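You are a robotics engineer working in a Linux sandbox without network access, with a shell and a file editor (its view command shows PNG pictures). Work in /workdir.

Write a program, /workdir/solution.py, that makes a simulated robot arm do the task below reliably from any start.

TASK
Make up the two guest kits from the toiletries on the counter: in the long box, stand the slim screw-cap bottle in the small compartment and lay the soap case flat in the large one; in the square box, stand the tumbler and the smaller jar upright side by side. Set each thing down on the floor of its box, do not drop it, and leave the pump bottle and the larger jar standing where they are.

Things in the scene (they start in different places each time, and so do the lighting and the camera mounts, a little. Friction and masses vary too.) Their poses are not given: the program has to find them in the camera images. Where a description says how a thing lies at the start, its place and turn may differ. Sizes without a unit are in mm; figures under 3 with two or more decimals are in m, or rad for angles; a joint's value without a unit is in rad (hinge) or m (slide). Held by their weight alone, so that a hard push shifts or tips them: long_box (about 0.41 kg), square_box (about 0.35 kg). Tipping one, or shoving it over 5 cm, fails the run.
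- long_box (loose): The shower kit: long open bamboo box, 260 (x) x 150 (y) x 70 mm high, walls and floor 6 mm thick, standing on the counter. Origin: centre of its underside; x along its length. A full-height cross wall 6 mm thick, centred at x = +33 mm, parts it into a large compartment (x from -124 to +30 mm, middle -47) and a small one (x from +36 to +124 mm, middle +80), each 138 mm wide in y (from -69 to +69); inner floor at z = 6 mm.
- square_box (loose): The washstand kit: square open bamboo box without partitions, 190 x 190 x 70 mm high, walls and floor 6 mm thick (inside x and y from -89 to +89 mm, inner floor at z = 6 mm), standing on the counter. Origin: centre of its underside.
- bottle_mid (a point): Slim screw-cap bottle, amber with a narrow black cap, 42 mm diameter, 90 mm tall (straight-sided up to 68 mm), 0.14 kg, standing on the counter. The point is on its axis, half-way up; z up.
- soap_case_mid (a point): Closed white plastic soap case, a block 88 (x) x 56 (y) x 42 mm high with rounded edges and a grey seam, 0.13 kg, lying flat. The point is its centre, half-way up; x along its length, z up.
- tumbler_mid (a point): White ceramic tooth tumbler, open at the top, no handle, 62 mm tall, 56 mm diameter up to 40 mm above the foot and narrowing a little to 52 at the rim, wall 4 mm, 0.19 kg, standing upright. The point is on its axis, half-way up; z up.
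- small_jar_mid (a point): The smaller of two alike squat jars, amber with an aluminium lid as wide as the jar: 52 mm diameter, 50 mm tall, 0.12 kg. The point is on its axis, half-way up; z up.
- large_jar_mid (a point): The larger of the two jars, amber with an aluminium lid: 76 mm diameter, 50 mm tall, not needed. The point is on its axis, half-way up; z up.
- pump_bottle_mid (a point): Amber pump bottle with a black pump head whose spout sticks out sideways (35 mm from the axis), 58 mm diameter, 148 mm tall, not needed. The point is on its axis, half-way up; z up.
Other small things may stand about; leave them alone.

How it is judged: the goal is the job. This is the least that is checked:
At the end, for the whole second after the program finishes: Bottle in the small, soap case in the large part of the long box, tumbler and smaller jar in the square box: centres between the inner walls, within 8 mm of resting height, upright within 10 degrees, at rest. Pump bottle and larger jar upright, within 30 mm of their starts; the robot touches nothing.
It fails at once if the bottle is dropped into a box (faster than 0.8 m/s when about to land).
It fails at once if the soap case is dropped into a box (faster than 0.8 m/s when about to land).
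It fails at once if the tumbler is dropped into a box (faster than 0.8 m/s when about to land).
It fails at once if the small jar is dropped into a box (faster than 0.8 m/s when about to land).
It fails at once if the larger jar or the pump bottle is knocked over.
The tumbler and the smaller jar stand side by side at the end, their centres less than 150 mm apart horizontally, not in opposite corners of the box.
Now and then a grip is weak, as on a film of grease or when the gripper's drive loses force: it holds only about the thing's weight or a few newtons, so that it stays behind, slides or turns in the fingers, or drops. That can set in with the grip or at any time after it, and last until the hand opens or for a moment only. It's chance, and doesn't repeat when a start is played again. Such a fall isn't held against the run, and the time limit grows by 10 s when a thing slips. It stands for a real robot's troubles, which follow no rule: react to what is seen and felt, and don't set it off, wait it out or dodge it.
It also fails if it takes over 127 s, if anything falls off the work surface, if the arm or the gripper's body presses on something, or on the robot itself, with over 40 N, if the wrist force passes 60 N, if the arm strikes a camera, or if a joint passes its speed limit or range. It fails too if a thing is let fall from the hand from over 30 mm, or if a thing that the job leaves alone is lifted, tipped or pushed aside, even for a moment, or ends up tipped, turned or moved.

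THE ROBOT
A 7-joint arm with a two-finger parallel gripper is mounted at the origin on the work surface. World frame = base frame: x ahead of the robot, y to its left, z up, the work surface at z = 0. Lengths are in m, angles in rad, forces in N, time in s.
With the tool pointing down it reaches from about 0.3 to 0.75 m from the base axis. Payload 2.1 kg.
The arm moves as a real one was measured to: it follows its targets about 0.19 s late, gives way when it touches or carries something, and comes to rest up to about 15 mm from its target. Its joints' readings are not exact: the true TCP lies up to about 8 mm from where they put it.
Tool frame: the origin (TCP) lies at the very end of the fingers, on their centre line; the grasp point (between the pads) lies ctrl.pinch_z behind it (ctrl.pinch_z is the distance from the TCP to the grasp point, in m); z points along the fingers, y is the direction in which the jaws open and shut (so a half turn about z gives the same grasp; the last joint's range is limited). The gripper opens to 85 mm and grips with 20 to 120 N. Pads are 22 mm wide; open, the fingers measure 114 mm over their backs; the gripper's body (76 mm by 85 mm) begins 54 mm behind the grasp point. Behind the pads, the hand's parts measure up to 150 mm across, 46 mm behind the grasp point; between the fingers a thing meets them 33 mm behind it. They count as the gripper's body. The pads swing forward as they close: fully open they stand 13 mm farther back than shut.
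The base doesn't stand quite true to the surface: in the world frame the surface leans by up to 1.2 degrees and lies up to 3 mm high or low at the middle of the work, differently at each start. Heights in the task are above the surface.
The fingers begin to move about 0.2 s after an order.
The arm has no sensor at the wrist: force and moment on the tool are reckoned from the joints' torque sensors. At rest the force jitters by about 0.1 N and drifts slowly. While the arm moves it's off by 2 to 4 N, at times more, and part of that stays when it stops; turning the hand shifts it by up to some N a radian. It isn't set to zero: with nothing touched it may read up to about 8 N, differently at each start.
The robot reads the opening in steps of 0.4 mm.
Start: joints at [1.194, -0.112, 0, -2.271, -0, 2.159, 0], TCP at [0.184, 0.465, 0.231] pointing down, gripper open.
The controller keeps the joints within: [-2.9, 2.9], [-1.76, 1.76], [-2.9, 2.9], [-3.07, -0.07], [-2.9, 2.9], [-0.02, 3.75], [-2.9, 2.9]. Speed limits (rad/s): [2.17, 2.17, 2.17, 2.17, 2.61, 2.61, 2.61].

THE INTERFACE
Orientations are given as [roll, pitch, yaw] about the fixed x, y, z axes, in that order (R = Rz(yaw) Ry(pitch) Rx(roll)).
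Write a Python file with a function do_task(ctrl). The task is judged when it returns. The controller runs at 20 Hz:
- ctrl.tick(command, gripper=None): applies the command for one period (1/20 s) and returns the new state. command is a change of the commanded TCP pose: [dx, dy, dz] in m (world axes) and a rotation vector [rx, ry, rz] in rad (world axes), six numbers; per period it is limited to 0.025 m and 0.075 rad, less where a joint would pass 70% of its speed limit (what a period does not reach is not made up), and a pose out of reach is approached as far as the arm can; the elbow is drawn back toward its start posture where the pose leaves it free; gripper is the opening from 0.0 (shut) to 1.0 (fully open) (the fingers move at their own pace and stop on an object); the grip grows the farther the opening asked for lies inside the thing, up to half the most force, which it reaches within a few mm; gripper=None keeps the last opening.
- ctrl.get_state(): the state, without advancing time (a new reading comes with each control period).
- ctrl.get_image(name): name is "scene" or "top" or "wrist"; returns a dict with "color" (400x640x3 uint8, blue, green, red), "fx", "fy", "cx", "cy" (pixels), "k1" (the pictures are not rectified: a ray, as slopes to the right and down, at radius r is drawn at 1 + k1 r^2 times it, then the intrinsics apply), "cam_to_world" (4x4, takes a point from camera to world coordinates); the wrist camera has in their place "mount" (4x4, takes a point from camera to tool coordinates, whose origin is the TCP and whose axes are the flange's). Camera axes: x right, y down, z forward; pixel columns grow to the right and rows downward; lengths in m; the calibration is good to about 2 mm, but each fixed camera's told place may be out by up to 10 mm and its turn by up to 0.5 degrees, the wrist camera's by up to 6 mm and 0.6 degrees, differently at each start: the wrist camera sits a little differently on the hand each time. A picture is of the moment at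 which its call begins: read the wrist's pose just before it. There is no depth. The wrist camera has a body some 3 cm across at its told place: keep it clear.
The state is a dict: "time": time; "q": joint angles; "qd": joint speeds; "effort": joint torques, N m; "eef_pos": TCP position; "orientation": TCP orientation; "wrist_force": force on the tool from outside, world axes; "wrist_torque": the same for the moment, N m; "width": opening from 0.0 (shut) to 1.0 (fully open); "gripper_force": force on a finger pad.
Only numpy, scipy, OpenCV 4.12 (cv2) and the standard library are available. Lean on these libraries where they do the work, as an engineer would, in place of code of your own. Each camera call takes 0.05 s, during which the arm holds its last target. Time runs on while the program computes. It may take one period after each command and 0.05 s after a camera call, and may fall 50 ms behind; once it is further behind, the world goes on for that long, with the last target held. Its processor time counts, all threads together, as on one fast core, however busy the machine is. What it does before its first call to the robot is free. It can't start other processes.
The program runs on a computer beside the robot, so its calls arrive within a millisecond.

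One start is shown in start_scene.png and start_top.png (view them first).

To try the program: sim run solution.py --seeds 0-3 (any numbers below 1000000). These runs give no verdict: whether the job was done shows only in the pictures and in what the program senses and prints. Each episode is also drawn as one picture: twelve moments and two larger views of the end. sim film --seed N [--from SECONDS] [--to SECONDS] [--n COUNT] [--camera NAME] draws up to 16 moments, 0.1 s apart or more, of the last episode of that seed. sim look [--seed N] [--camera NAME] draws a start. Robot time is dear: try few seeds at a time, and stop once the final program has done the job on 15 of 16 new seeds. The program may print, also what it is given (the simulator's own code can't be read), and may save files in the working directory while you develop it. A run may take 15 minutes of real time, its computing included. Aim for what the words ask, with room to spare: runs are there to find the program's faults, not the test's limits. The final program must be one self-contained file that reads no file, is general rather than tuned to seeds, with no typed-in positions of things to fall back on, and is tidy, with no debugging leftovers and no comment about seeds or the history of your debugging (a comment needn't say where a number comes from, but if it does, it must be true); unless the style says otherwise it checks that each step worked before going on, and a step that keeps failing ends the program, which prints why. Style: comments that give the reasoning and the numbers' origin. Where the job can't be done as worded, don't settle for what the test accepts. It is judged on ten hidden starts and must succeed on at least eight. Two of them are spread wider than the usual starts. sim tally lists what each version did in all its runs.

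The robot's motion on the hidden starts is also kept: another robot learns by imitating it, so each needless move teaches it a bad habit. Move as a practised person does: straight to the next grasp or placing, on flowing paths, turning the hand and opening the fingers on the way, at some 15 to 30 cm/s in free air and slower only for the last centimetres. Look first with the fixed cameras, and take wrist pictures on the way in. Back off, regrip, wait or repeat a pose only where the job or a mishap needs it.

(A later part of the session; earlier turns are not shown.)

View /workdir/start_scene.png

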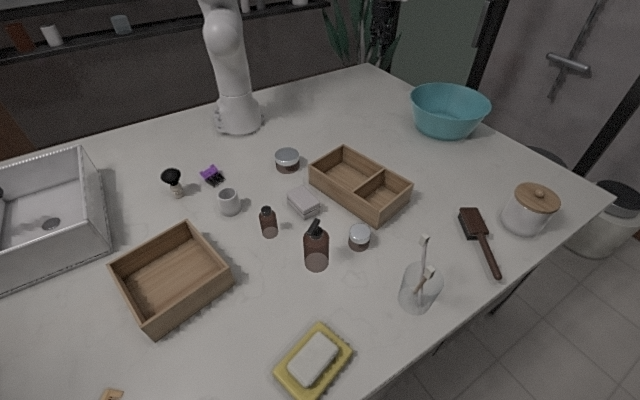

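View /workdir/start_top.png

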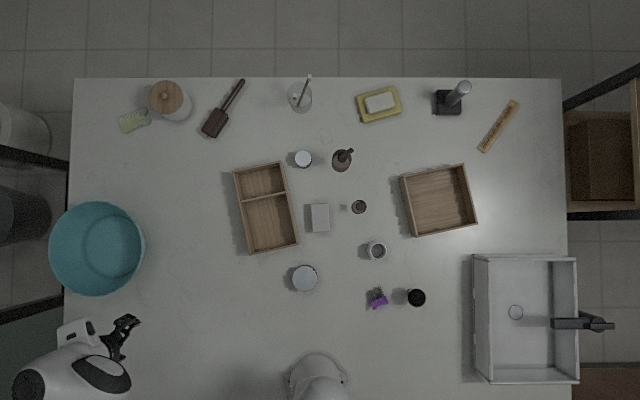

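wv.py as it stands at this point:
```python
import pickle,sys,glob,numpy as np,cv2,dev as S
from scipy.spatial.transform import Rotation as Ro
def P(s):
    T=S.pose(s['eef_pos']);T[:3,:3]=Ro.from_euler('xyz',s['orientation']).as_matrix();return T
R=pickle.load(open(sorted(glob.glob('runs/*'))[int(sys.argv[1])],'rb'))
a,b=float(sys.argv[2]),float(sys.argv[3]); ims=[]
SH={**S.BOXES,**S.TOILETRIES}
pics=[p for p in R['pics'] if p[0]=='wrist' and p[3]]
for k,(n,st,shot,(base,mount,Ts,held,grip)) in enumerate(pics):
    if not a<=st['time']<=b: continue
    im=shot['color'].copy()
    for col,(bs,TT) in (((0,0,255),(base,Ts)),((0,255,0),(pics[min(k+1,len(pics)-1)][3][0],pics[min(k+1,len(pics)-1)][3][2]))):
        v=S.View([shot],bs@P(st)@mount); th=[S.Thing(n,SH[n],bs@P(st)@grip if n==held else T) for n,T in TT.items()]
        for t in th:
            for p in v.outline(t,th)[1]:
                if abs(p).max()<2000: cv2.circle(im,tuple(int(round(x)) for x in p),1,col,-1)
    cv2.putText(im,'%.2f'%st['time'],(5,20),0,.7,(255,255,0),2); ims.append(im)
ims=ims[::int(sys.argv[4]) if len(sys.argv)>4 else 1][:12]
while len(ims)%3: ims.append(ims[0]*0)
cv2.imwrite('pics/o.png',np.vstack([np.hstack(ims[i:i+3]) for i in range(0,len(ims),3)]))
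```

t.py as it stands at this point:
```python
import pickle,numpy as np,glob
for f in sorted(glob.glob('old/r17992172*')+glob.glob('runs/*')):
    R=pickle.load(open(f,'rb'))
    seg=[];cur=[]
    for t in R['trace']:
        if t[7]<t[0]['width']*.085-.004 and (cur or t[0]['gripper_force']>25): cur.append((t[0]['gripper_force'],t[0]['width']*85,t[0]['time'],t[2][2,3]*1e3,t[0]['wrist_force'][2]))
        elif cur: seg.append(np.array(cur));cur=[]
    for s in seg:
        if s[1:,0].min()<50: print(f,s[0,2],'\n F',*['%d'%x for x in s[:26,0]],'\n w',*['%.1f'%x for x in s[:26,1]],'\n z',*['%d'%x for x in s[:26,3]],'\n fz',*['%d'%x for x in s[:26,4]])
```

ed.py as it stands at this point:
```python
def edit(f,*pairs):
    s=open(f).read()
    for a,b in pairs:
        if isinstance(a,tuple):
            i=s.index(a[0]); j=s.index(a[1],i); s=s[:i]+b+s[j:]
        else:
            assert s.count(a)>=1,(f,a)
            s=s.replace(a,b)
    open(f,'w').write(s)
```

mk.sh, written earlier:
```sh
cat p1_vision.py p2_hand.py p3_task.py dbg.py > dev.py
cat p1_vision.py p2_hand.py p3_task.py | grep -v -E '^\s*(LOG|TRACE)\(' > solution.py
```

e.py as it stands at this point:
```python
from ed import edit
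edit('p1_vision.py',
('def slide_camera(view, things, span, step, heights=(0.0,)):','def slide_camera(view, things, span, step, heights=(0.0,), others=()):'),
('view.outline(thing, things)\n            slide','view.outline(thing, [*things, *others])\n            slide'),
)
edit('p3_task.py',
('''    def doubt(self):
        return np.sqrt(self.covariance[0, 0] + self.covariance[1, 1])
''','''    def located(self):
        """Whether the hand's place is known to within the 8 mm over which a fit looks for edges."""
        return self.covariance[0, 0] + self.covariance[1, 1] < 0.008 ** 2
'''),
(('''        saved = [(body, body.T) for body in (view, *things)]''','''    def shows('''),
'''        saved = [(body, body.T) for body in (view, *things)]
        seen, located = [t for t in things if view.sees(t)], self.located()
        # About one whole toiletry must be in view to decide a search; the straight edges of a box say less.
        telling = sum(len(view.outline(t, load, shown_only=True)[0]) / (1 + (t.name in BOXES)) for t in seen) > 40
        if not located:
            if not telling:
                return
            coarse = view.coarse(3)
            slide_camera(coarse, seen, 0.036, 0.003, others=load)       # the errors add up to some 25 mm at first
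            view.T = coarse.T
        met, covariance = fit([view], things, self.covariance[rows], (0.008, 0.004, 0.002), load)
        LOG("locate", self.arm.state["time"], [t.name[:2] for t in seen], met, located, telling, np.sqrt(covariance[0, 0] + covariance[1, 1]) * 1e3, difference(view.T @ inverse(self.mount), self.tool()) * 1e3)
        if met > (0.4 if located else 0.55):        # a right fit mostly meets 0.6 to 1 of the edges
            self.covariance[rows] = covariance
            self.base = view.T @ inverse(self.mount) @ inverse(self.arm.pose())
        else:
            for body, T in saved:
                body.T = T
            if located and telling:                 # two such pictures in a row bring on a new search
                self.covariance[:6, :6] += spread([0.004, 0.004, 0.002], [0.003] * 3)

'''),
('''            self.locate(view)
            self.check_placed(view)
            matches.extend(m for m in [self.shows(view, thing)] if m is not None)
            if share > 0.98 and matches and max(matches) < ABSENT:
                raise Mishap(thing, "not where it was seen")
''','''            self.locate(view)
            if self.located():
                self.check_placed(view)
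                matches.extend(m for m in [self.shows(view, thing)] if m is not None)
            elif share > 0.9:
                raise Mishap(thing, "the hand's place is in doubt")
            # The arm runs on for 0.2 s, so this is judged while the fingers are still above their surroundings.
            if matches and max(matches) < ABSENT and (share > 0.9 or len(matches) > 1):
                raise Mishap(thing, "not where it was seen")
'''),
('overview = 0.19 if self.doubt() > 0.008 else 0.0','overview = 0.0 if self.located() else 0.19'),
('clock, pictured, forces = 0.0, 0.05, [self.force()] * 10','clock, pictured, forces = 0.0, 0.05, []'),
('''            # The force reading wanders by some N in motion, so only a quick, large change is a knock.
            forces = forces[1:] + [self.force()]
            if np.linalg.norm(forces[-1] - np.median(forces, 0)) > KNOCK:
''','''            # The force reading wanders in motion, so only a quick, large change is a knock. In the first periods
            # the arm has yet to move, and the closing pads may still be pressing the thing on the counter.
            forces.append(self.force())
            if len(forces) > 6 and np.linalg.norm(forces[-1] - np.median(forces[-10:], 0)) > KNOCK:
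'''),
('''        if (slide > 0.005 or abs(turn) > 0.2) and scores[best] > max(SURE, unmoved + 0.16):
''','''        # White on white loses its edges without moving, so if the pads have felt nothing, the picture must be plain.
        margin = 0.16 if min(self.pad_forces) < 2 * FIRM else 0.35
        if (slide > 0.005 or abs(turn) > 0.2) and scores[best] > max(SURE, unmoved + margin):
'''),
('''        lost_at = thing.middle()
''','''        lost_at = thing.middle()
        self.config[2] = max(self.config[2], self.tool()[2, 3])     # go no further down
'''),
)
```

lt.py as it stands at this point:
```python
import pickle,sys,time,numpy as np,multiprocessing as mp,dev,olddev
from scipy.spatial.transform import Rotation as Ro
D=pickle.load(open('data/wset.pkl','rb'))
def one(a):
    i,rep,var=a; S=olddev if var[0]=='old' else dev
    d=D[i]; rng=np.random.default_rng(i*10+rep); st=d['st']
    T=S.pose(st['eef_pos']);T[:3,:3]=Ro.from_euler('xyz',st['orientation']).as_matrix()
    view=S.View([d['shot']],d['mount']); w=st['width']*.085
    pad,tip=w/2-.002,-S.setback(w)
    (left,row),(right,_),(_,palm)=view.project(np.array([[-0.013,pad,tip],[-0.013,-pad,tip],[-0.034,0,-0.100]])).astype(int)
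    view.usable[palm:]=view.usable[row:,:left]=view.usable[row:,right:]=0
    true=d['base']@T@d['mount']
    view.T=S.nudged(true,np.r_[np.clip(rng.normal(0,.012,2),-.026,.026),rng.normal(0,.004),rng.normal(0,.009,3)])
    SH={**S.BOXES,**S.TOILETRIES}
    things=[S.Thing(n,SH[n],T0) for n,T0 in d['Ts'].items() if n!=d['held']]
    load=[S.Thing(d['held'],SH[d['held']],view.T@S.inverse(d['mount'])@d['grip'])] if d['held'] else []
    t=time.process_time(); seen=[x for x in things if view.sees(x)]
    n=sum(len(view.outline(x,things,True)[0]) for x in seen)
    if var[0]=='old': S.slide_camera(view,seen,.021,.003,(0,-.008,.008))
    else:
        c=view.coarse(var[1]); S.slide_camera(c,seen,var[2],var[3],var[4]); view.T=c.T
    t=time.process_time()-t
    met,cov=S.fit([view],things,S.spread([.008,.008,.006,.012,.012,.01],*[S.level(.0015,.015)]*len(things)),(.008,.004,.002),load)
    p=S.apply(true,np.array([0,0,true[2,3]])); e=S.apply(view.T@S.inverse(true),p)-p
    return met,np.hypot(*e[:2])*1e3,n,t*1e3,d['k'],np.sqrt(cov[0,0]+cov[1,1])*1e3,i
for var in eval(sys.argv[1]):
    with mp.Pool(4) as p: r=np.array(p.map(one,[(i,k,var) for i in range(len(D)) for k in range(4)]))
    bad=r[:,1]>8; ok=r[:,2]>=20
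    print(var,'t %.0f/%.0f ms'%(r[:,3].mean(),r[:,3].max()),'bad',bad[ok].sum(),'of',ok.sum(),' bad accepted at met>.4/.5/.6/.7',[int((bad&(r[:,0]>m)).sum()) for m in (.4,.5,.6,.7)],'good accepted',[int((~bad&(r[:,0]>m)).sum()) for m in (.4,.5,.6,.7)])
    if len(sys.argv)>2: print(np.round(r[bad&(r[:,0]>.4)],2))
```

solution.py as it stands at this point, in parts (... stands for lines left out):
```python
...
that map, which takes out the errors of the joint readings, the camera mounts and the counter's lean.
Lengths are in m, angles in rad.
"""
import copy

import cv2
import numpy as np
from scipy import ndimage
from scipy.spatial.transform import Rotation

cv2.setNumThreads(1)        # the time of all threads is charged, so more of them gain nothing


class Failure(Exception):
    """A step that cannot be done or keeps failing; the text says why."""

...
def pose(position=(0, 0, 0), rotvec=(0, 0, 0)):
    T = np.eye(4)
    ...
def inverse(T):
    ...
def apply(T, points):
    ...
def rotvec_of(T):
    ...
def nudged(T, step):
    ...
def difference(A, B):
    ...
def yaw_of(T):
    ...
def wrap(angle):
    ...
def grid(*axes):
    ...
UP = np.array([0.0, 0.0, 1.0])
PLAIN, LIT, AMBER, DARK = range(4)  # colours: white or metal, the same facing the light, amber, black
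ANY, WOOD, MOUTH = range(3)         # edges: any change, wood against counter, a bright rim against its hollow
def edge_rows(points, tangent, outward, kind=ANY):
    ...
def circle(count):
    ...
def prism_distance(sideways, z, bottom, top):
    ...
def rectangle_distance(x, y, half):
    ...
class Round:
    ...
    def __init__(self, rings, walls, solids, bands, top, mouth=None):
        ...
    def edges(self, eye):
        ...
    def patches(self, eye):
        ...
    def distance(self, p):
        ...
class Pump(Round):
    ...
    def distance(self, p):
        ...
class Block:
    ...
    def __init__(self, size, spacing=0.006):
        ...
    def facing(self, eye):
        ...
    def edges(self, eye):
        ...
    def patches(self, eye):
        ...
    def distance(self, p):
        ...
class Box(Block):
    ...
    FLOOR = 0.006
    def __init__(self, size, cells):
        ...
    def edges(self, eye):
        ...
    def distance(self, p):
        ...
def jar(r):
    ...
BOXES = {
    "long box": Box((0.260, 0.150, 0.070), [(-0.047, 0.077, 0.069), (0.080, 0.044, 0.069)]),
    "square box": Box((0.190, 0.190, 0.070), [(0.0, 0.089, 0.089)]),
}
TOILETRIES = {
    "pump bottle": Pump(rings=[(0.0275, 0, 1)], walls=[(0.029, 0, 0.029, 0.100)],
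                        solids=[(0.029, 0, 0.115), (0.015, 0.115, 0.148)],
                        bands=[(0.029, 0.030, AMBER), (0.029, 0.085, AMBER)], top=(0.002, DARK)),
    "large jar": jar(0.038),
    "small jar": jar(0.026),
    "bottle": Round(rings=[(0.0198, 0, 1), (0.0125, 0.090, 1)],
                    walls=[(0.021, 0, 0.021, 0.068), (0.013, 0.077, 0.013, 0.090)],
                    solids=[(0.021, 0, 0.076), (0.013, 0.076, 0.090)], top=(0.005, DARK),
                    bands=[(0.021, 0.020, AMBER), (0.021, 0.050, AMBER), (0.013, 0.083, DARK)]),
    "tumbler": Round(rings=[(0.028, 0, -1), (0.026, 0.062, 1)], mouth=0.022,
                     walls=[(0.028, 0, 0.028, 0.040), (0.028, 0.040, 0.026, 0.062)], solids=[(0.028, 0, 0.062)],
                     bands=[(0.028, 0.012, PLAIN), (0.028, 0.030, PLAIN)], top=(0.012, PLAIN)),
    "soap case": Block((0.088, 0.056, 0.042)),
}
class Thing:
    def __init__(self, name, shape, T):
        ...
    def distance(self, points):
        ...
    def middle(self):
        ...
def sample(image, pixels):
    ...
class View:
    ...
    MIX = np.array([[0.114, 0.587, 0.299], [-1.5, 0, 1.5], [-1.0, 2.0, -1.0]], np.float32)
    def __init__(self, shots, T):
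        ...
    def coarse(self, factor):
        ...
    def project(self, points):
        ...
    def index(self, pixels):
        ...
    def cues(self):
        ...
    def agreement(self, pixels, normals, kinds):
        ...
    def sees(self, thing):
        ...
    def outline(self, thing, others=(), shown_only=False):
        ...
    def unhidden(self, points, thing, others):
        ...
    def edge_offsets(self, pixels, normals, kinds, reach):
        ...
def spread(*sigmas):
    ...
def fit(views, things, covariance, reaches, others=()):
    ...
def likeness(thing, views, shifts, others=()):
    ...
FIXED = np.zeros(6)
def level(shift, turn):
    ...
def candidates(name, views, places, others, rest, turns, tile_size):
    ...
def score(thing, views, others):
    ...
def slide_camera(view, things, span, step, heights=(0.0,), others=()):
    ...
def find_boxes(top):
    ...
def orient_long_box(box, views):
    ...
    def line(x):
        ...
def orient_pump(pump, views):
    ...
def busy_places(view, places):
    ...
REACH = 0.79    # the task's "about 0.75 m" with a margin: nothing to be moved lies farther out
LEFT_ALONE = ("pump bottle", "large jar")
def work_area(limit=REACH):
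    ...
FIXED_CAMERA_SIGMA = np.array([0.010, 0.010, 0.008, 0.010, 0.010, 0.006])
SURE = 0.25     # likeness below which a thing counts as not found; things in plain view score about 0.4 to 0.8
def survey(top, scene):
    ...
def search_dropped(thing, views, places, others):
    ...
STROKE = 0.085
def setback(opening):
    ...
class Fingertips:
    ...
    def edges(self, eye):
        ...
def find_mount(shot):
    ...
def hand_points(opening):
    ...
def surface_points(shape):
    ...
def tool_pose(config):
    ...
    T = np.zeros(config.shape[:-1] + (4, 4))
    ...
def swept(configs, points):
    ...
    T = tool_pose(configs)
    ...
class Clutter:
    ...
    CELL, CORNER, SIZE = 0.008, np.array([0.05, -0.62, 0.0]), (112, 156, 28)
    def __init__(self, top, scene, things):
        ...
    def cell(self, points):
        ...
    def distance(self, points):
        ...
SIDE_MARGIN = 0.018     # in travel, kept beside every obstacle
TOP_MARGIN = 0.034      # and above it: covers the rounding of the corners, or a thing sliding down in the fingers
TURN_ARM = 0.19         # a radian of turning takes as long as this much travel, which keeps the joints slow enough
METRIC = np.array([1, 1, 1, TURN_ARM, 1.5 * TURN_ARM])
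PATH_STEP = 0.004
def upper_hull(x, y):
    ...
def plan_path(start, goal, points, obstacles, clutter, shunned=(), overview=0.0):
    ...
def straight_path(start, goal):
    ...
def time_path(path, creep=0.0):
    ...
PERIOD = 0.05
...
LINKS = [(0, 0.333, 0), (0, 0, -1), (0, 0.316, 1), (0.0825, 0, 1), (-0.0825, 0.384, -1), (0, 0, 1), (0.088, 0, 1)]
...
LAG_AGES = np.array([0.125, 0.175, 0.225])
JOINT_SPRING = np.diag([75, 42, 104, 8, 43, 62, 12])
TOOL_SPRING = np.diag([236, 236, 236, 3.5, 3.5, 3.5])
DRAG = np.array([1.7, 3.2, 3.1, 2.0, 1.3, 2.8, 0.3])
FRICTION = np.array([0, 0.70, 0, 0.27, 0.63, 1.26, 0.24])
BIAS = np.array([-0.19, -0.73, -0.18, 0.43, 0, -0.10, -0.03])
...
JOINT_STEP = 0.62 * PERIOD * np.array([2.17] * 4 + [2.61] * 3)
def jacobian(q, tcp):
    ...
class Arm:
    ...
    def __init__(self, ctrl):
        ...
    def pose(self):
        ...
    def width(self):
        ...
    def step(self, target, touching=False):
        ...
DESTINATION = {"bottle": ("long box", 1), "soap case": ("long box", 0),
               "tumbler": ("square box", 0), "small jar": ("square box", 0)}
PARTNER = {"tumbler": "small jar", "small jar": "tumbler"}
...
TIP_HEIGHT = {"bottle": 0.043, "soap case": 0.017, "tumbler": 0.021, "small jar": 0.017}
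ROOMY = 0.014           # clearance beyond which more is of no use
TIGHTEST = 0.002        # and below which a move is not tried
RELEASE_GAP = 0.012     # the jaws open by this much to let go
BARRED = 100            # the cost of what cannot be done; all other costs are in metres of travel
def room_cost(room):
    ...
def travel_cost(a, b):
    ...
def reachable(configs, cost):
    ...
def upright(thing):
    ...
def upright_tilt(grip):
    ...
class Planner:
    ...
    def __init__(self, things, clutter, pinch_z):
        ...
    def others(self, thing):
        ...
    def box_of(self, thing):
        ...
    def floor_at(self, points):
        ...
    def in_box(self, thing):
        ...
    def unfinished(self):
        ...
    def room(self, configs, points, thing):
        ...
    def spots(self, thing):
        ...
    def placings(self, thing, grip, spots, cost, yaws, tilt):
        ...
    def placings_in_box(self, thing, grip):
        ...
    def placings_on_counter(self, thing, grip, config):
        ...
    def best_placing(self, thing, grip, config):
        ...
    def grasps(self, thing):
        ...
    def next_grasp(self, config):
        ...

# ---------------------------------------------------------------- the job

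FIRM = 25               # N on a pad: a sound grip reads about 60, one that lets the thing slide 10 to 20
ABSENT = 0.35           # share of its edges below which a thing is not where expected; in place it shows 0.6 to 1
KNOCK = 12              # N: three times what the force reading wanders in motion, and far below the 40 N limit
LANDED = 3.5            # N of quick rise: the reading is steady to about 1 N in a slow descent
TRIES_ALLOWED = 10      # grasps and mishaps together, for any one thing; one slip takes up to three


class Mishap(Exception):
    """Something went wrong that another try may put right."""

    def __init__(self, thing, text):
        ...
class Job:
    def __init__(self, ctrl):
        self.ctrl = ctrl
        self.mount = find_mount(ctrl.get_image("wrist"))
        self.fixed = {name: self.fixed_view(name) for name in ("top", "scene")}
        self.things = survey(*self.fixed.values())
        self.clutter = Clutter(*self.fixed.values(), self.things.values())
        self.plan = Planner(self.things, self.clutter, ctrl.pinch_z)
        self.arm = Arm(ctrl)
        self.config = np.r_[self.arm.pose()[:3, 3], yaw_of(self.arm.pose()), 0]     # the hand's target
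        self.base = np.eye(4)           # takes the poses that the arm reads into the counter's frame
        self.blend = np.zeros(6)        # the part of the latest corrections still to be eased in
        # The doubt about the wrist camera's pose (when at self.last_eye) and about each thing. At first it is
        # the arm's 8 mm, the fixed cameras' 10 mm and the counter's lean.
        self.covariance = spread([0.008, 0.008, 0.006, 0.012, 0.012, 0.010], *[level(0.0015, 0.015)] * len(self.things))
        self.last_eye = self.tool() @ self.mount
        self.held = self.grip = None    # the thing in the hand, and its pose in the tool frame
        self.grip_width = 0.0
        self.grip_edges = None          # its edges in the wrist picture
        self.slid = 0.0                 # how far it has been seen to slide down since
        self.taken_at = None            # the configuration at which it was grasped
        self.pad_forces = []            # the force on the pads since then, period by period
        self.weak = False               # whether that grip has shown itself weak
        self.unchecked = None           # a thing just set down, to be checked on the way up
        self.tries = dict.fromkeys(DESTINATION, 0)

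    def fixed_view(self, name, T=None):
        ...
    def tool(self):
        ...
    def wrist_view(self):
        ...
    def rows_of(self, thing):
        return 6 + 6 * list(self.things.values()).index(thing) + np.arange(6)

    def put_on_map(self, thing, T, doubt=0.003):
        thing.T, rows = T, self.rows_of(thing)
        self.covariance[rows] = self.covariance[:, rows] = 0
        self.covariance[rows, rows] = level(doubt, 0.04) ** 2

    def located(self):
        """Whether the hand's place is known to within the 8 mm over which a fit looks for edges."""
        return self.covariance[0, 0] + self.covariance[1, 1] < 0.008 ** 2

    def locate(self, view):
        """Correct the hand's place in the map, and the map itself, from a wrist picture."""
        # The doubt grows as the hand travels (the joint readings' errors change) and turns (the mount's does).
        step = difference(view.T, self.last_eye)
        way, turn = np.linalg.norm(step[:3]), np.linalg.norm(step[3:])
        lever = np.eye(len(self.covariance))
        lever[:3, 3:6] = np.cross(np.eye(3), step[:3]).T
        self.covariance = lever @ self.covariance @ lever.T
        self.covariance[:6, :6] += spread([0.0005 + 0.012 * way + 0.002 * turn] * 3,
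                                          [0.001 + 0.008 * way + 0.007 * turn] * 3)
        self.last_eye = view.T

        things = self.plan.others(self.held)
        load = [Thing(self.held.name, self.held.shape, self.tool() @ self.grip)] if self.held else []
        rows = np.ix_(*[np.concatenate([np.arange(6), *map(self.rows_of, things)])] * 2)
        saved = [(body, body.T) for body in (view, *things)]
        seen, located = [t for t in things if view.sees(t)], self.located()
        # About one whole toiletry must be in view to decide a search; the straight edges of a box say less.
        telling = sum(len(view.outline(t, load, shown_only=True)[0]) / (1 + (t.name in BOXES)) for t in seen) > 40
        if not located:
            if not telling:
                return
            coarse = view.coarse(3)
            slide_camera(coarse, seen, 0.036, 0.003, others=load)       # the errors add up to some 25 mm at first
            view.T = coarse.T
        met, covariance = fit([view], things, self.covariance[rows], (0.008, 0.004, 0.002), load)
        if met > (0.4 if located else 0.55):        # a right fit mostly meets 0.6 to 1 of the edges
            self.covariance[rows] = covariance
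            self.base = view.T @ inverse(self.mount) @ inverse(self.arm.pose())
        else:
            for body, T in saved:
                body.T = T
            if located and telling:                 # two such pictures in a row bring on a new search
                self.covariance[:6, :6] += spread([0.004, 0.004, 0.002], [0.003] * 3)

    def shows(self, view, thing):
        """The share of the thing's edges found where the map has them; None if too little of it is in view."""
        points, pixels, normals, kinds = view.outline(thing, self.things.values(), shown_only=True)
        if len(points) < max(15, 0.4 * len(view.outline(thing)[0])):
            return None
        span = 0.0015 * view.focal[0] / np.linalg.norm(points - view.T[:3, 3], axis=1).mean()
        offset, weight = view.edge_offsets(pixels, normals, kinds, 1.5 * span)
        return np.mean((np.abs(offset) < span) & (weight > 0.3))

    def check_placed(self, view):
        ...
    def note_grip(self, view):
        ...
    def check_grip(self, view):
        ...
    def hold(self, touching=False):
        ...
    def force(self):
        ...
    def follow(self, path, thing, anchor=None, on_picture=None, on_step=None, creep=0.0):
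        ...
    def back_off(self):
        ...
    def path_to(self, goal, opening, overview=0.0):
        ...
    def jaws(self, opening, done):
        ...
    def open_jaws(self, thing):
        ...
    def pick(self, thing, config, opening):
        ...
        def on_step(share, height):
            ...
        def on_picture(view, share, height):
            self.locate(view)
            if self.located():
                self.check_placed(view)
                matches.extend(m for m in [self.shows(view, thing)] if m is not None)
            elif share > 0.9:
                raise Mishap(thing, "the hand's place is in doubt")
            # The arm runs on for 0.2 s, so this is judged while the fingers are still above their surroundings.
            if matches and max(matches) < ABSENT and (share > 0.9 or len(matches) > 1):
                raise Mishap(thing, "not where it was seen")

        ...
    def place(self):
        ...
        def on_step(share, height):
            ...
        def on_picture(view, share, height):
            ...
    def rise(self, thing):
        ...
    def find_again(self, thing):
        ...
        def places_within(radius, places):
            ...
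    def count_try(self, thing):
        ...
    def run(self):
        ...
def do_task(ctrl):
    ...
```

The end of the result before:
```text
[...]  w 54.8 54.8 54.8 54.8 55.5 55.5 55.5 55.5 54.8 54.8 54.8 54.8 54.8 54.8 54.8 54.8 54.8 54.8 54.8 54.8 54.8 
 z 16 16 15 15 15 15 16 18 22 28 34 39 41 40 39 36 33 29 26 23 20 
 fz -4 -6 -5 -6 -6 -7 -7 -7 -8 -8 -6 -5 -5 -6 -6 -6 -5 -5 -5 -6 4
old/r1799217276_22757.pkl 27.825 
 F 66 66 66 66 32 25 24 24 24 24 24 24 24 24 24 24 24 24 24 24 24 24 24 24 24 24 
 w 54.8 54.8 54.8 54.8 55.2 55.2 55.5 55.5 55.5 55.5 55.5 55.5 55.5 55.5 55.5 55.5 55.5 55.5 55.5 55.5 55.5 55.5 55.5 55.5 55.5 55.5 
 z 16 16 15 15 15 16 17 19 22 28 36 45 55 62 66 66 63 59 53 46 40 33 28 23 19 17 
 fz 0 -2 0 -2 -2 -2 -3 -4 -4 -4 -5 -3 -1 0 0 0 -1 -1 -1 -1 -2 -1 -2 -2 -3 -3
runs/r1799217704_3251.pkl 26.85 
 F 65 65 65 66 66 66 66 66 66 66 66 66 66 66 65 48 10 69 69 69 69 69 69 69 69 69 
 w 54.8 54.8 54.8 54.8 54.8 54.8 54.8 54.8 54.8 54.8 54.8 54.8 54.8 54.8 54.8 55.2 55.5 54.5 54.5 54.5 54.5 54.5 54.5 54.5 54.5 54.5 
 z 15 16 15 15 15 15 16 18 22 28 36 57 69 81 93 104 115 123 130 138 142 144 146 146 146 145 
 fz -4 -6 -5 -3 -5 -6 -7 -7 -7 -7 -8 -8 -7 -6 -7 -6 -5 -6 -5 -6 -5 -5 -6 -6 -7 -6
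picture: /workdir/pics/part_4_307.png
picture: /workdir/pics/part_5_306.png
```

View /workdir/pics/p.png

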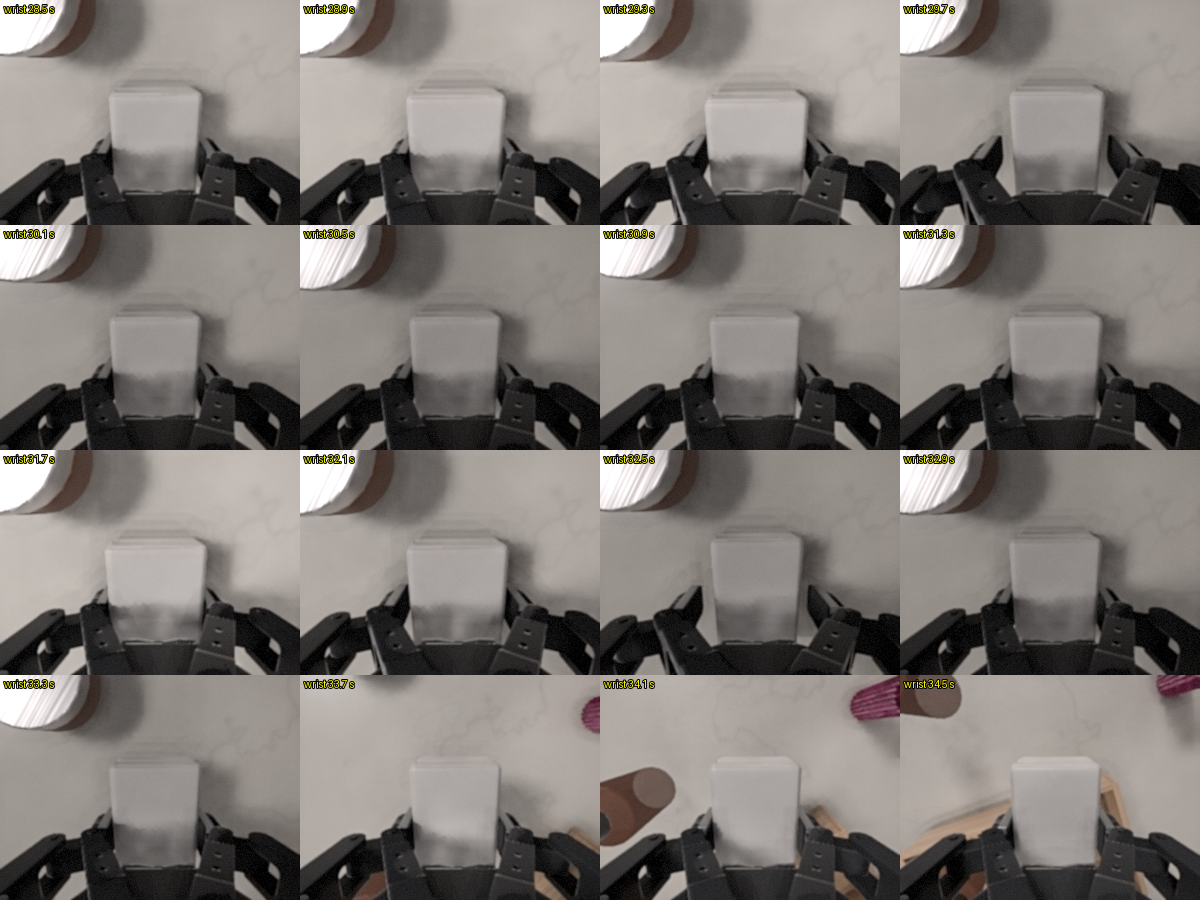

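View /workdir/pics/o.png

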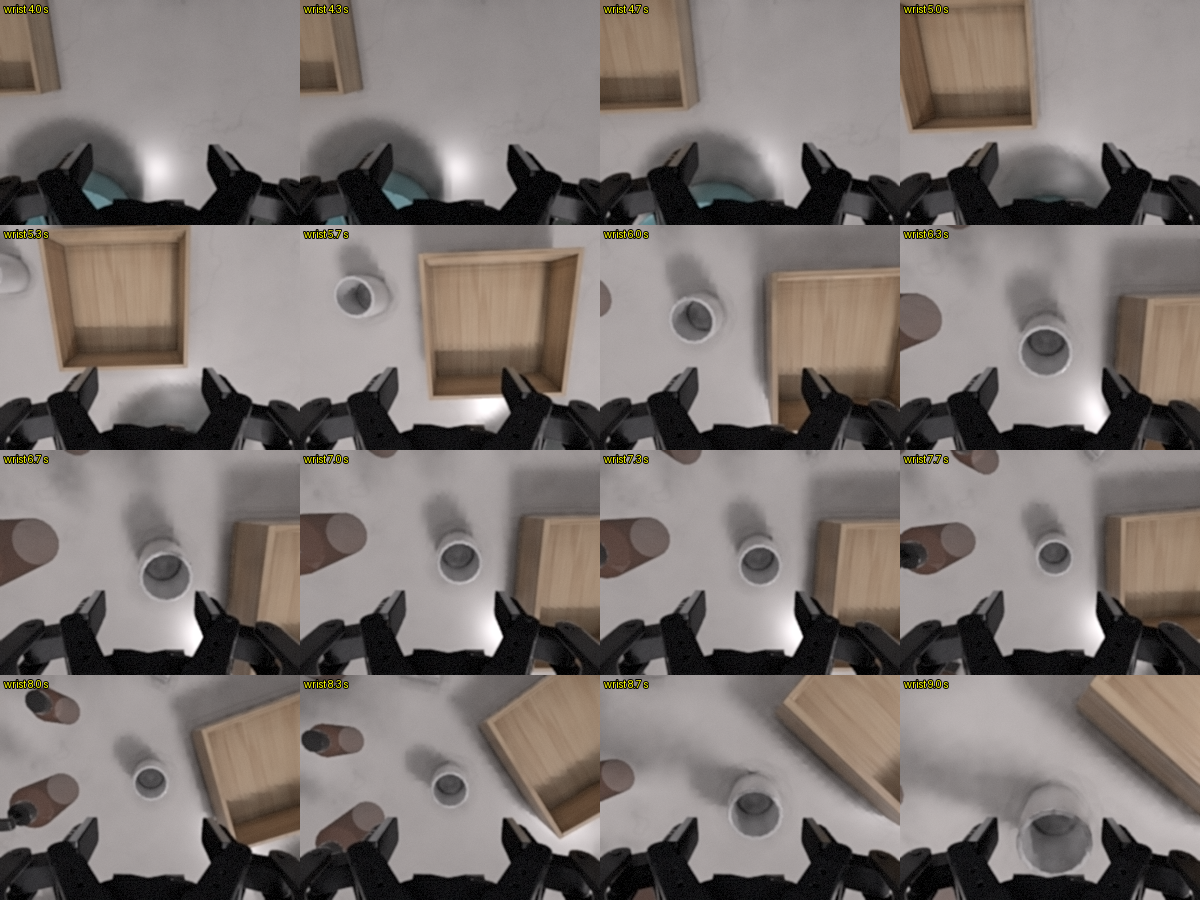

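```bash
cd /workdir; mv runs/* old/; sim run dev.py --seeds 306 > a.txt; python3 - <<'E'
import pickle,glob
for f in sorted(glob.glob('/workdir/runs/*')):
  R=pickle.load(open(f,'rb')); print('\n'.join(R['log'][:40]))
E
OMP_NUM_THREADS=1 python3 wv.py 0 0 9
```

View /workdir/pics/o.png

```text
next tumbler 3.92 [0.53 0.16 0.02 1.22 0.  ] 0.08 [16.61]
locate 4.88 ['sq', 'tu'] 0.77 False True 4.96 [-27.76   5.57   2.47  -0.42   0.66  -0.04]
locate 5.33 ['sq', 'tu'] 0.42 True True 3.95 [ 2.83 -0.46  2.69  0.82  4.61 10.  ]
shows tumbler 0.53 76
locate 5.78 ['sq', 'pu', 'tu'] 0.40 True True 3.01 [ 3.28 -1.6  -0.47 -2.6   0.18  1.81]
shows tumbler 0.47 85
locate 6.22 ['sq', 'pu', 'tu'] 0.36 True True 2.34 [ 4.1  -2.06 -0.38  3.01  0.82 -0.06]
shows tumbler 0.35 82
grip tumbler 7.38 53.80 63.43 [-2.39 -0.6  18.36] [1.39 1.86 1.66]
note tumbler [ 1.01  0.15 -0.13  0.    0.    0.  ] 15
locate 7.92 ['sq', 'pu'] 0.47 True False 2.61 [ 2.72 -3.16  0.51 -0.05 -0.18 -0.49]
still tumbler 0.60
locate 8.38 ['sq', 'pu'] 0.30 True True 3.16 [-0.    1.02 -0.53  0.02  0.91  0.58]
still tumbler 0.53
locate 8.82 ['sq'] 0.27 True False 3.48 [ 2.25  3.76  0.43  0.94  0.16 -1.06]
still tumbler 0.67
locate 9.28 ['sq'] 0.52 True False 3.12 [ 1.6   5.22 -2.01 -0.14 -0.72 -1.98]
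still tumbler 0.87
down tumbler 10.07 6.17 [ 1.28  1.35 11.08] [3.8 4.3 4.1 4.1 4.  4.2 5.6 9.5] [23.5 22.2 21.4 20.7 20.1 19.4 18.6 18.2]
next bottle 10.38 [ 0.57 -0.    0.04  0.7   0.  ] 0.06 [59.12]
locate 10.88 ['sq', 'tu'] 0.54 True True 2.50 [ 0.12  0.28 -1.1  -2.13  0.89  0.79]
shows tumbler 0.75 83
placed tumbler 0.75 [-34.04  -2.53   6.  ]
locate 11.32 ['sq', 'tu'] 0.63 True True 2.66 [ 0.56  1.9   0.19  1.11 -0.33 -1.13]
locate 11.78 ['sq', 'bo', 'tu', 'so'] 0.61 True True 2.41 [ 2.09 -1.99 -0.96  1.77  1.65 -2.94]
shows bottle 0.80 40
locate 12.22 ['sq', 'pu', 'bo', 'sm', 'so', 'la'] 0.83 True True 1.99 [ 3.65 -0.25 -1.09 -0.87  4.88 -3.13]
shows bottle 0.96 56
locate 12.68 ['pu', 'bo', 'sm', 'so', 'la'] 0.86 True True 1.74 [ 1.93 -0.64 -0.73 -2.04  1.35 -1.91]
shows bottle 0.97 59
grip bottle 13.62 40.53 60.54 [-0.24  0.29 41.36] [0.02 0.21 0.19]
note bottle [ 0.9  -0.05 -0.18  0.    0.    0.  ] 19
locate 14.18 ['sm', 'so', 'la'] 0.88 True True 1.62 [ 0.22 -0.03 -0.41 -0.24  0.17 -0.68]
still bottle 0.89
locate 14.62 ['lo', 'sm', 'so', 'la'] 0.89 True True 1.89 [ 1.67  0.78 -1.52  0.6  -0.3   0.13]
still bottle 1.00
locate 15.07 ['lo', 'sm', 'la'] 0.87 True True 1.91 [ 1.16  1.86  1.29 -2.2  -4.09 -1.44]
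still bottle 0.84
locate 15.53 ['lo', 'la'] 0.99 True True 2.08 [ 1.89  0.95 -0.15 -0.45 -1.24  0.46]
still bottle 1.00
```

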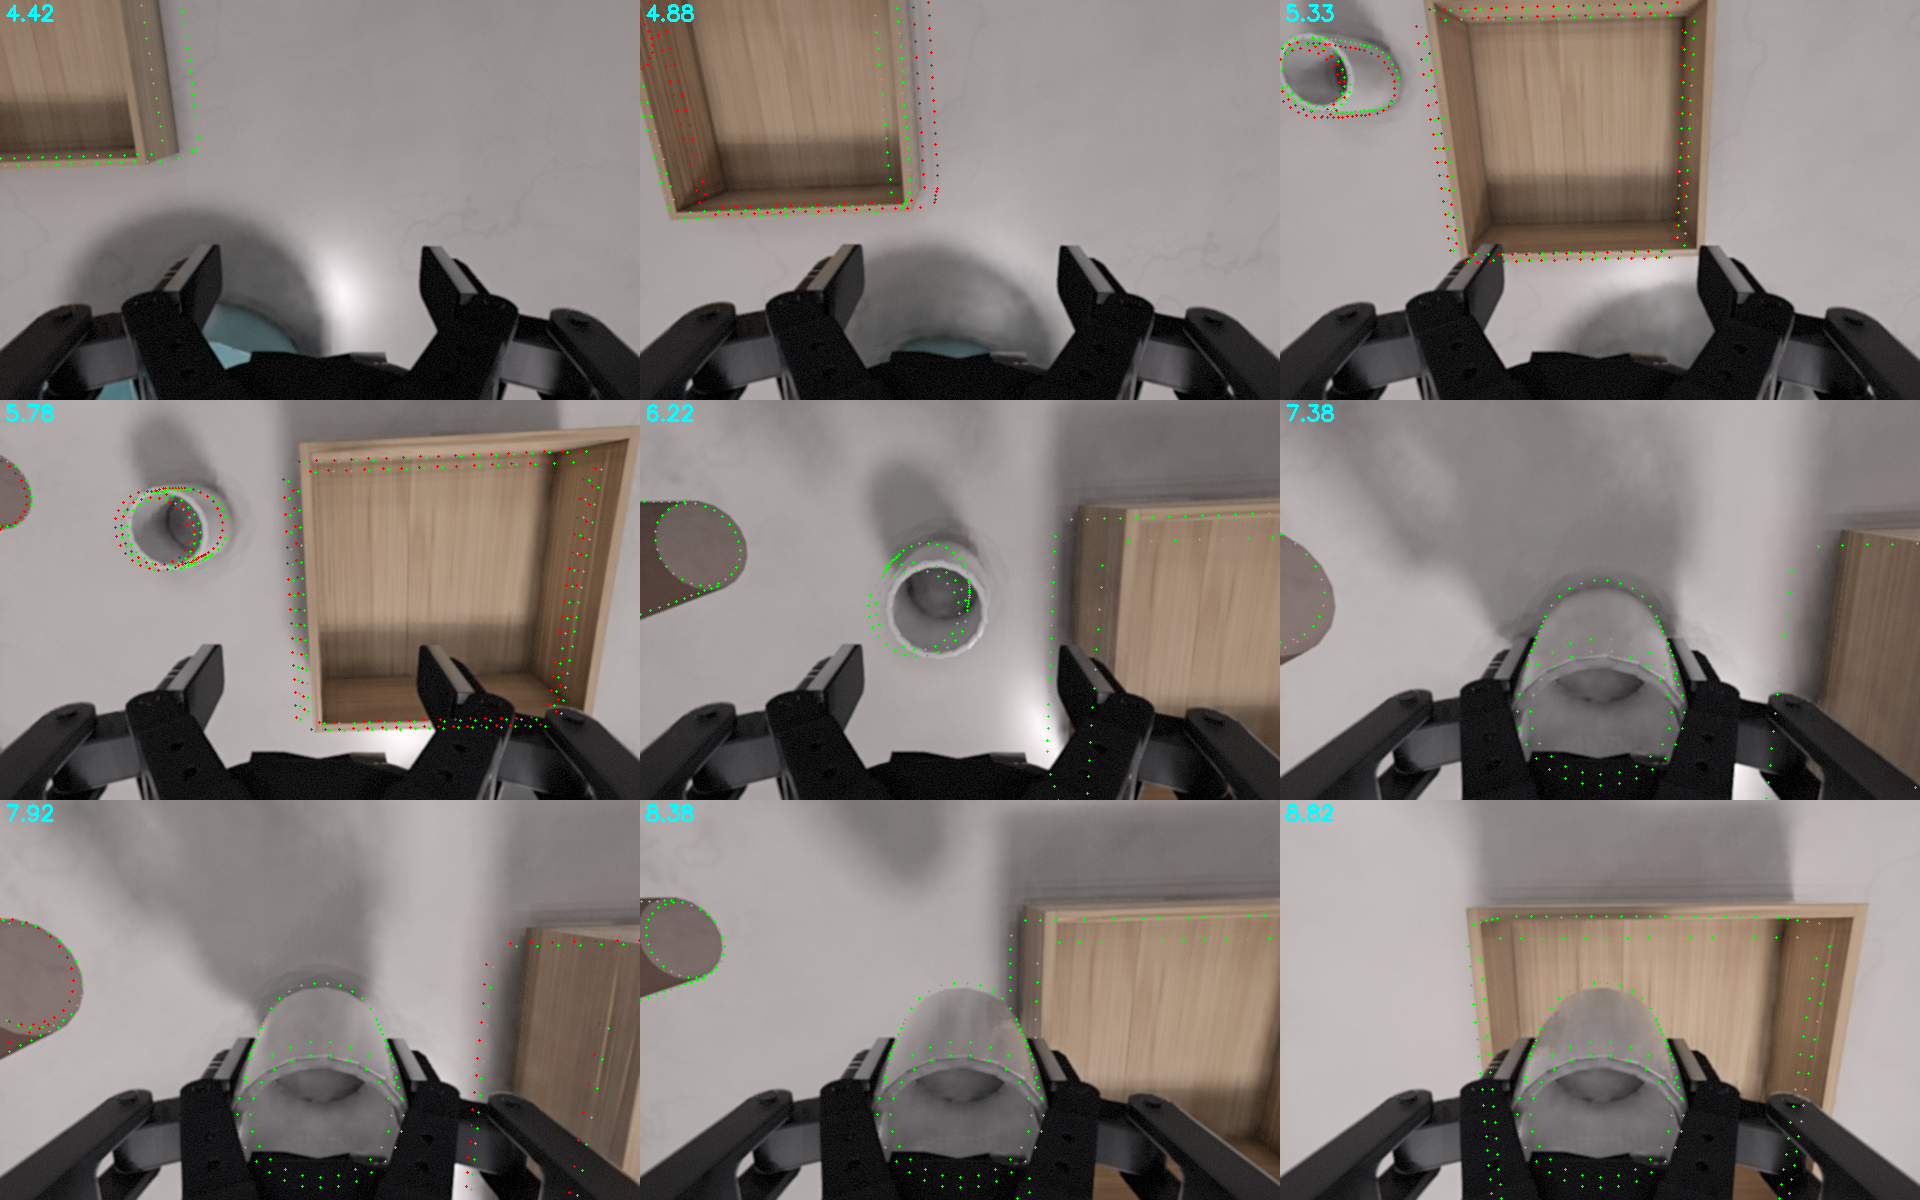

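```bash
cd /workdir; cat > t.py <<'E'
import pickle,glob,numpy as np,dev as S
from scipy.spatial.transform import Rotation as Ro
def P(s):
    T=S.pose(s['eef_pos']);T[:3,:3]=Ro.from_euler('xyz',s['orientation']).as_matrix();return T
out=pickle.load(open('data/wset.pkl','rb'))[:195]
R=pickle.load(open(glob.glob('runs/*')[0],'rb')); pics=[p for p in R['pics'] if p[0]=='wrist' and p[3]]
for k in (3,5,8,14,20,30,40): print(pics[k][1]['time'],S.difference(pics[k][3][0]@P(pics[2][1]),P(pics[2][1]))*1e3, pics[k][3][2]['square box'][:2,3],pics[k][3][2]['tumbler'][:2,3])
print(pics[0][3][2]['square box'][:2,3])
for k in range(5):
    n,st,shot,(base,mount,Ts,held,grip)=pics[k]; out.append(dict(shot=shot,st=st,base=np.eye(4),mount=mount,Ts=pics[0][3][2],held=None,grip=None,k=k,raw=1))
pickle.dump(out,open('data/wset.pkl','wb'))
SH={**S.BOXES,**S.TOILETRIES}
for d in out[196:]:
  for hs in ((0,),(0,-.012,.012),(0,-.01,.01,-.02,.02),(-.03,)):
    st=d['st'];view=S.View([d['shot']],d['mount']); w=st['width']*.085
    pad,tip=w/2-.002,-S.setback(w)
    (left,row),(right,_),(_,palm)=view.project(np.array([[-0.013,pad,tip],[-0.013,-pad,tip],[-0.034,0,-0.100]])).astype(int)
    view.usable[palm:]=view.usable[row:,:left]=view.usable[row:,right:]=0
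    view.T=T0=P(st)@d['mount']; things=[S.Thing(n,SH[n],T) for n,T in d['Ts'].items()]
    c=view.coarse(3); S.slide_camera(c,[t for t in things if view.sees(t)],.036,.003,hs); view.T=c.T; a=S.difference(view.T,T0)[:3]*1e3
    met,cov=S.fit([view],things,S.spread([.008,.008,.009,.012,.012,.01],*[S.level(.0015,.015)]*len(things)),(.008,.004,.002))
    print(d['k'],len(hs),a,'%.2f'%met,S.difference(view.T,T0)*1e3)
E
OMP_NUM_THREADS=1 python3 t.py
```

```text
5.775 [-24.94   5.1    5.12   0.39   5.27   9.96] [0.37 0.27] [0.53 0.16]
7.375 [-21.78   3.45   4.49  -2.21   5.46  11.76] [0.37 0.27] [0.53 0.16]
8.825 [-19.01   0.37   4.96  -2.26   5.28  11.28] [0.38 0.27] [0.53 0.16]
12.675 [-8.92  6.42  0.91 -2.47 11.66  2.9 ] [0.38 0.27] [0.37 0.23]
15.975 [-1.02 10.38 -3.62 -6.78  7.57 -0.57] [0.38 0.27] [0.37 0.24]
22.425 [-8.81  8.58 -0.05 -3.16  4.68  3.57] [0.38 0.27] [0.37 0.24]
28.525 [-11.16   7.22  -3.99 -12.19  -0.27   5.66] [0.38 0.27] [0.37 0.23]
[0.37 0.27]
1 1 [-27.   3.   0.] 0.78 [-27.14   5.43   2.84   0.17   2.23  -0.2 ]
1 3 [-15.   6. -12.] 0.97 [-13.31   6.24 -12.32  -0.87   3.1    0.04]
1 5 [-12.   6. -20.] 0.97 [-13.44   6.47 -13.02  -1.2    1.53  -0.28]
1 1 [ -9.   9. -30.] 0.92 [-10.87   8.42 -21.55  -0.23   2.8   -0.39]
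2 1 [-21.   6.   0.] 0.80 [-16.58   6.21  -1.89  -2.12   3.4    3.52]
2 3 [-15.   6. -12.] 0.97 [-12.84   8.14 -10.3   -4.81  -0.66  -3.51]
2 5 [-15.   6. -10.] 0.98 [-12.87   8.15 -10.3   -4.82  -0.74  -3.55]
2 1 [  0.   3. -30.] 0.50 [ -2.54   2.53 -22.85   4.25   1.77  -3.21]
3 1 [-15.   6.   0.] 0.82 [-11.25   5.32  -3.31   0.19   6.7   -0.58]
3 3 [-15.   6.   0.] 0.82 [-11.25   5.32  -3.31   0.19   6.7   -0.58]
3 5 [-15.   9. -10.] 0.86 [-11.62   9.21  -8.39  -7.44  -1.86  -8.25]
3 1 [-12.   6. -30.] 0.49 [-12.11   6.45 -25.47  -1.34  -3.83  -1.56]
4 1 [-9.  3.  0.] 0.86 [-8.01  5.33 -5.28 -2.59  9.43 -3.82]
4 3 [-9.  3.  0.] 0.86 [-8.01  5.33 -5.28 -2.59  9.43 -3.82]
4 5 [-9.  3.  0.] 0.86 [-8.01  5.33 -5.28 -2.59  9.43 -3.82]
4 1 [  3.   3. -30.] 0.37 [  2.62   3.78 -27.03  -4.1   -3.7    3.5 ]
```

```bash
cd /workdir; cat > e.py <<'E'
from ed import edit
edit('p3_task.py',
(('''        seen, located = [t for t''','''    def shows('''),
'''        seen = [t for t in things if view.sees(t)]

        def attempt(prior, needed):
            met, covariance = fit([view], things, prior, (0.008, 0.004, 0.002), load)
            LOG("locate", self.arm.state["time"], [t.name[:2] for t in seen], met, needed, np.sqrt(covariance[0, 0] + covariance[1, 1]) * 1e3, difference(view.T @ inverse(self.mount), self.tool()) * 1e3)
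            if met > needed:
                self.covariance[rows], self.located = covariance, True
                self.base = view.T @ inverse(self.mount) @ inverse(self.arm.pose())
            else:
                for body, T in saved:
                    body.T = T
            return met > needed

        # A right fit meets some 0.6 to 1 of the edges. If there is none close by, search afresh, for which about
        # one whole toiletry must be in view (a box's straight edges say half as much).
        if self.located and attempt(self.covariance[rows], 0.5):
            return
        if sum(len(view.outline(t, load, shown_only=True)[0]) / (1 + (t.name in BOXES)) for t in seen) > 40:
            coarse = view.coarse(3)
            slide_camera(coarse, seen, 0.036, 0.003, (0, -0.012, 0.012), load)
            view.T = coarse.T
            prior = block_diag(spread(HAND_SIGMA), self.covariance[rows][6:, 6:])
            attempt(prior, 0.75 if self.located else 0.55)      # to overturn a known place takes a clear fit

'''),
(('''    def located(self):''','''    def locate(self, view)'''),''),
('self.located()','self.located'),
('''        # The doubt about the wrist camera's pose (when at self.last_eye) and about each thing. At first it is
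        # the arm's 8 mm, the fixed cameras' 10 mm and the counter's lean.
        self.covariance = spread([0.008, 0.008, 0.006, 0.012, 0.012, 0.010], *[level(0.0015, 0.015)] * len(self.things))
''','''        self.located = False            # whether a wrist picture has yet shown where the hand is
        # The doubt about the wrist camera's pose (when at self.last_eye) and about each thing.
        self.covariance = spread(HAND_SIGMA, *[level(0.0015, 0.015)] * len(self.things))
'''),
('''TRIES_ALLOWED = 10 ''','''# The hand's place in the map is out by the arm's 8 mm, the fixed cameras' 10 mm and the counter's lean together.
HAND_SIGMA = np.array([0.008, 0.008, 0.009, 0.012, 0.012, 0.010])
TRIES_ALLOWED = 10 '''),
)
edit('p1_vision.py',('from scipy import ndimage\n','from scipy import ndimage\nfrom scipy.linalg import block_diag\n'))
E
python3 e.py; sh mk.sh; awk 'length>120{print FNR": "$0}' solution.py
python3 - <<'E'
s=open('/workdir/lt.py').read()
s=s.replace("'rb'))\n","'rb'))[:195]\n",1).replace('rng.normal(0,.004)','np.clip(rng.normal(0,.008),-.017,.017)').replace('[.008,.008,.006,','[.008,.008,.009,').replace('var[3],var[4])','var[3],var[4],load)')
s=s.replace('n=sum(len(view.outline(x,things,True)[0]) for x in seen)','n=sum(len(view.outline(x,load,True)[0])/(1+(x.name in S.BOXES)) for x in seen)').replace('bad=r[:,1]>8; ok=r[:,2]>=20','r=r[r[:,2]>40]; bad=r[:,1]>8; ok=r[:,2]>=20').replace('(.4,.5,.6,.7)','(.4,.55,.65,.75)').replace('.4/.5/.6/.7','.4/.55/.65/.75')
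open('/workdir/lt.py','w').write(s)
E
OMP_NUM_THREADS=1 python3 lt.py "[('n',3,.036,.003,(0,)),('n',3,.036,.004,(0,-.007,.007,-.014,.014))]";OMP_NUM_THREADS=1 python3 lt.py "[('n',3,.036,.003,(0,-.012,.012))]" v
```

```text
('n', 3, 0.036, 0.003, (0,)) t 14/27 ms bad 16 of 563  bad accepted at met>.4/.55/.65/.75 [14, 8, 7, 2] good accepted [546, 535, 518, 463]
('n', 3, 0.036, 0.004, (0, -0.007, 0.007, -0.014, 0.014)) t 34/63 ms bad 14 of 563  bad accepted at met>.4/.55/.65/.75 [12, 9, 5, 4] good accepted [549, 544, 527, 480]
('n', 3, 0.036, 0.003, (0, -0.012, 0.012)) t 35/71 ms bad 10 of 563  bad accepted at met>.4/.55/.65/.75 [9, 5, 5, 3] good accepted [553, 544, 531, 489]
[[  0.79   9.24  48.    52.82   1.     5.87   1.  ]
 [  0.8   10.9   69.    49.46   1.     5.92   1.  ]
 [  0.44  11.39 103.    51.13  -1.     2.75   6.  ]
 [  0.71   8.17 141.    33.33  -1.     2.71  48.  ]
 [  0.72   8.3  148.    33.34  -1.     2.59  48.  ]
 [  0.46  12.25  98.5   32.24  -1.     3.21  65.  ]
 [  0.75   8.54  85.5   27.77   2.     4.75  71.  ]
 [  0.54  19.54  47.    30.7   -1.     4.42  76.  ]
 [  0.46  10.09  77.5   25.84  -1.     3.12 148.  ]]
```

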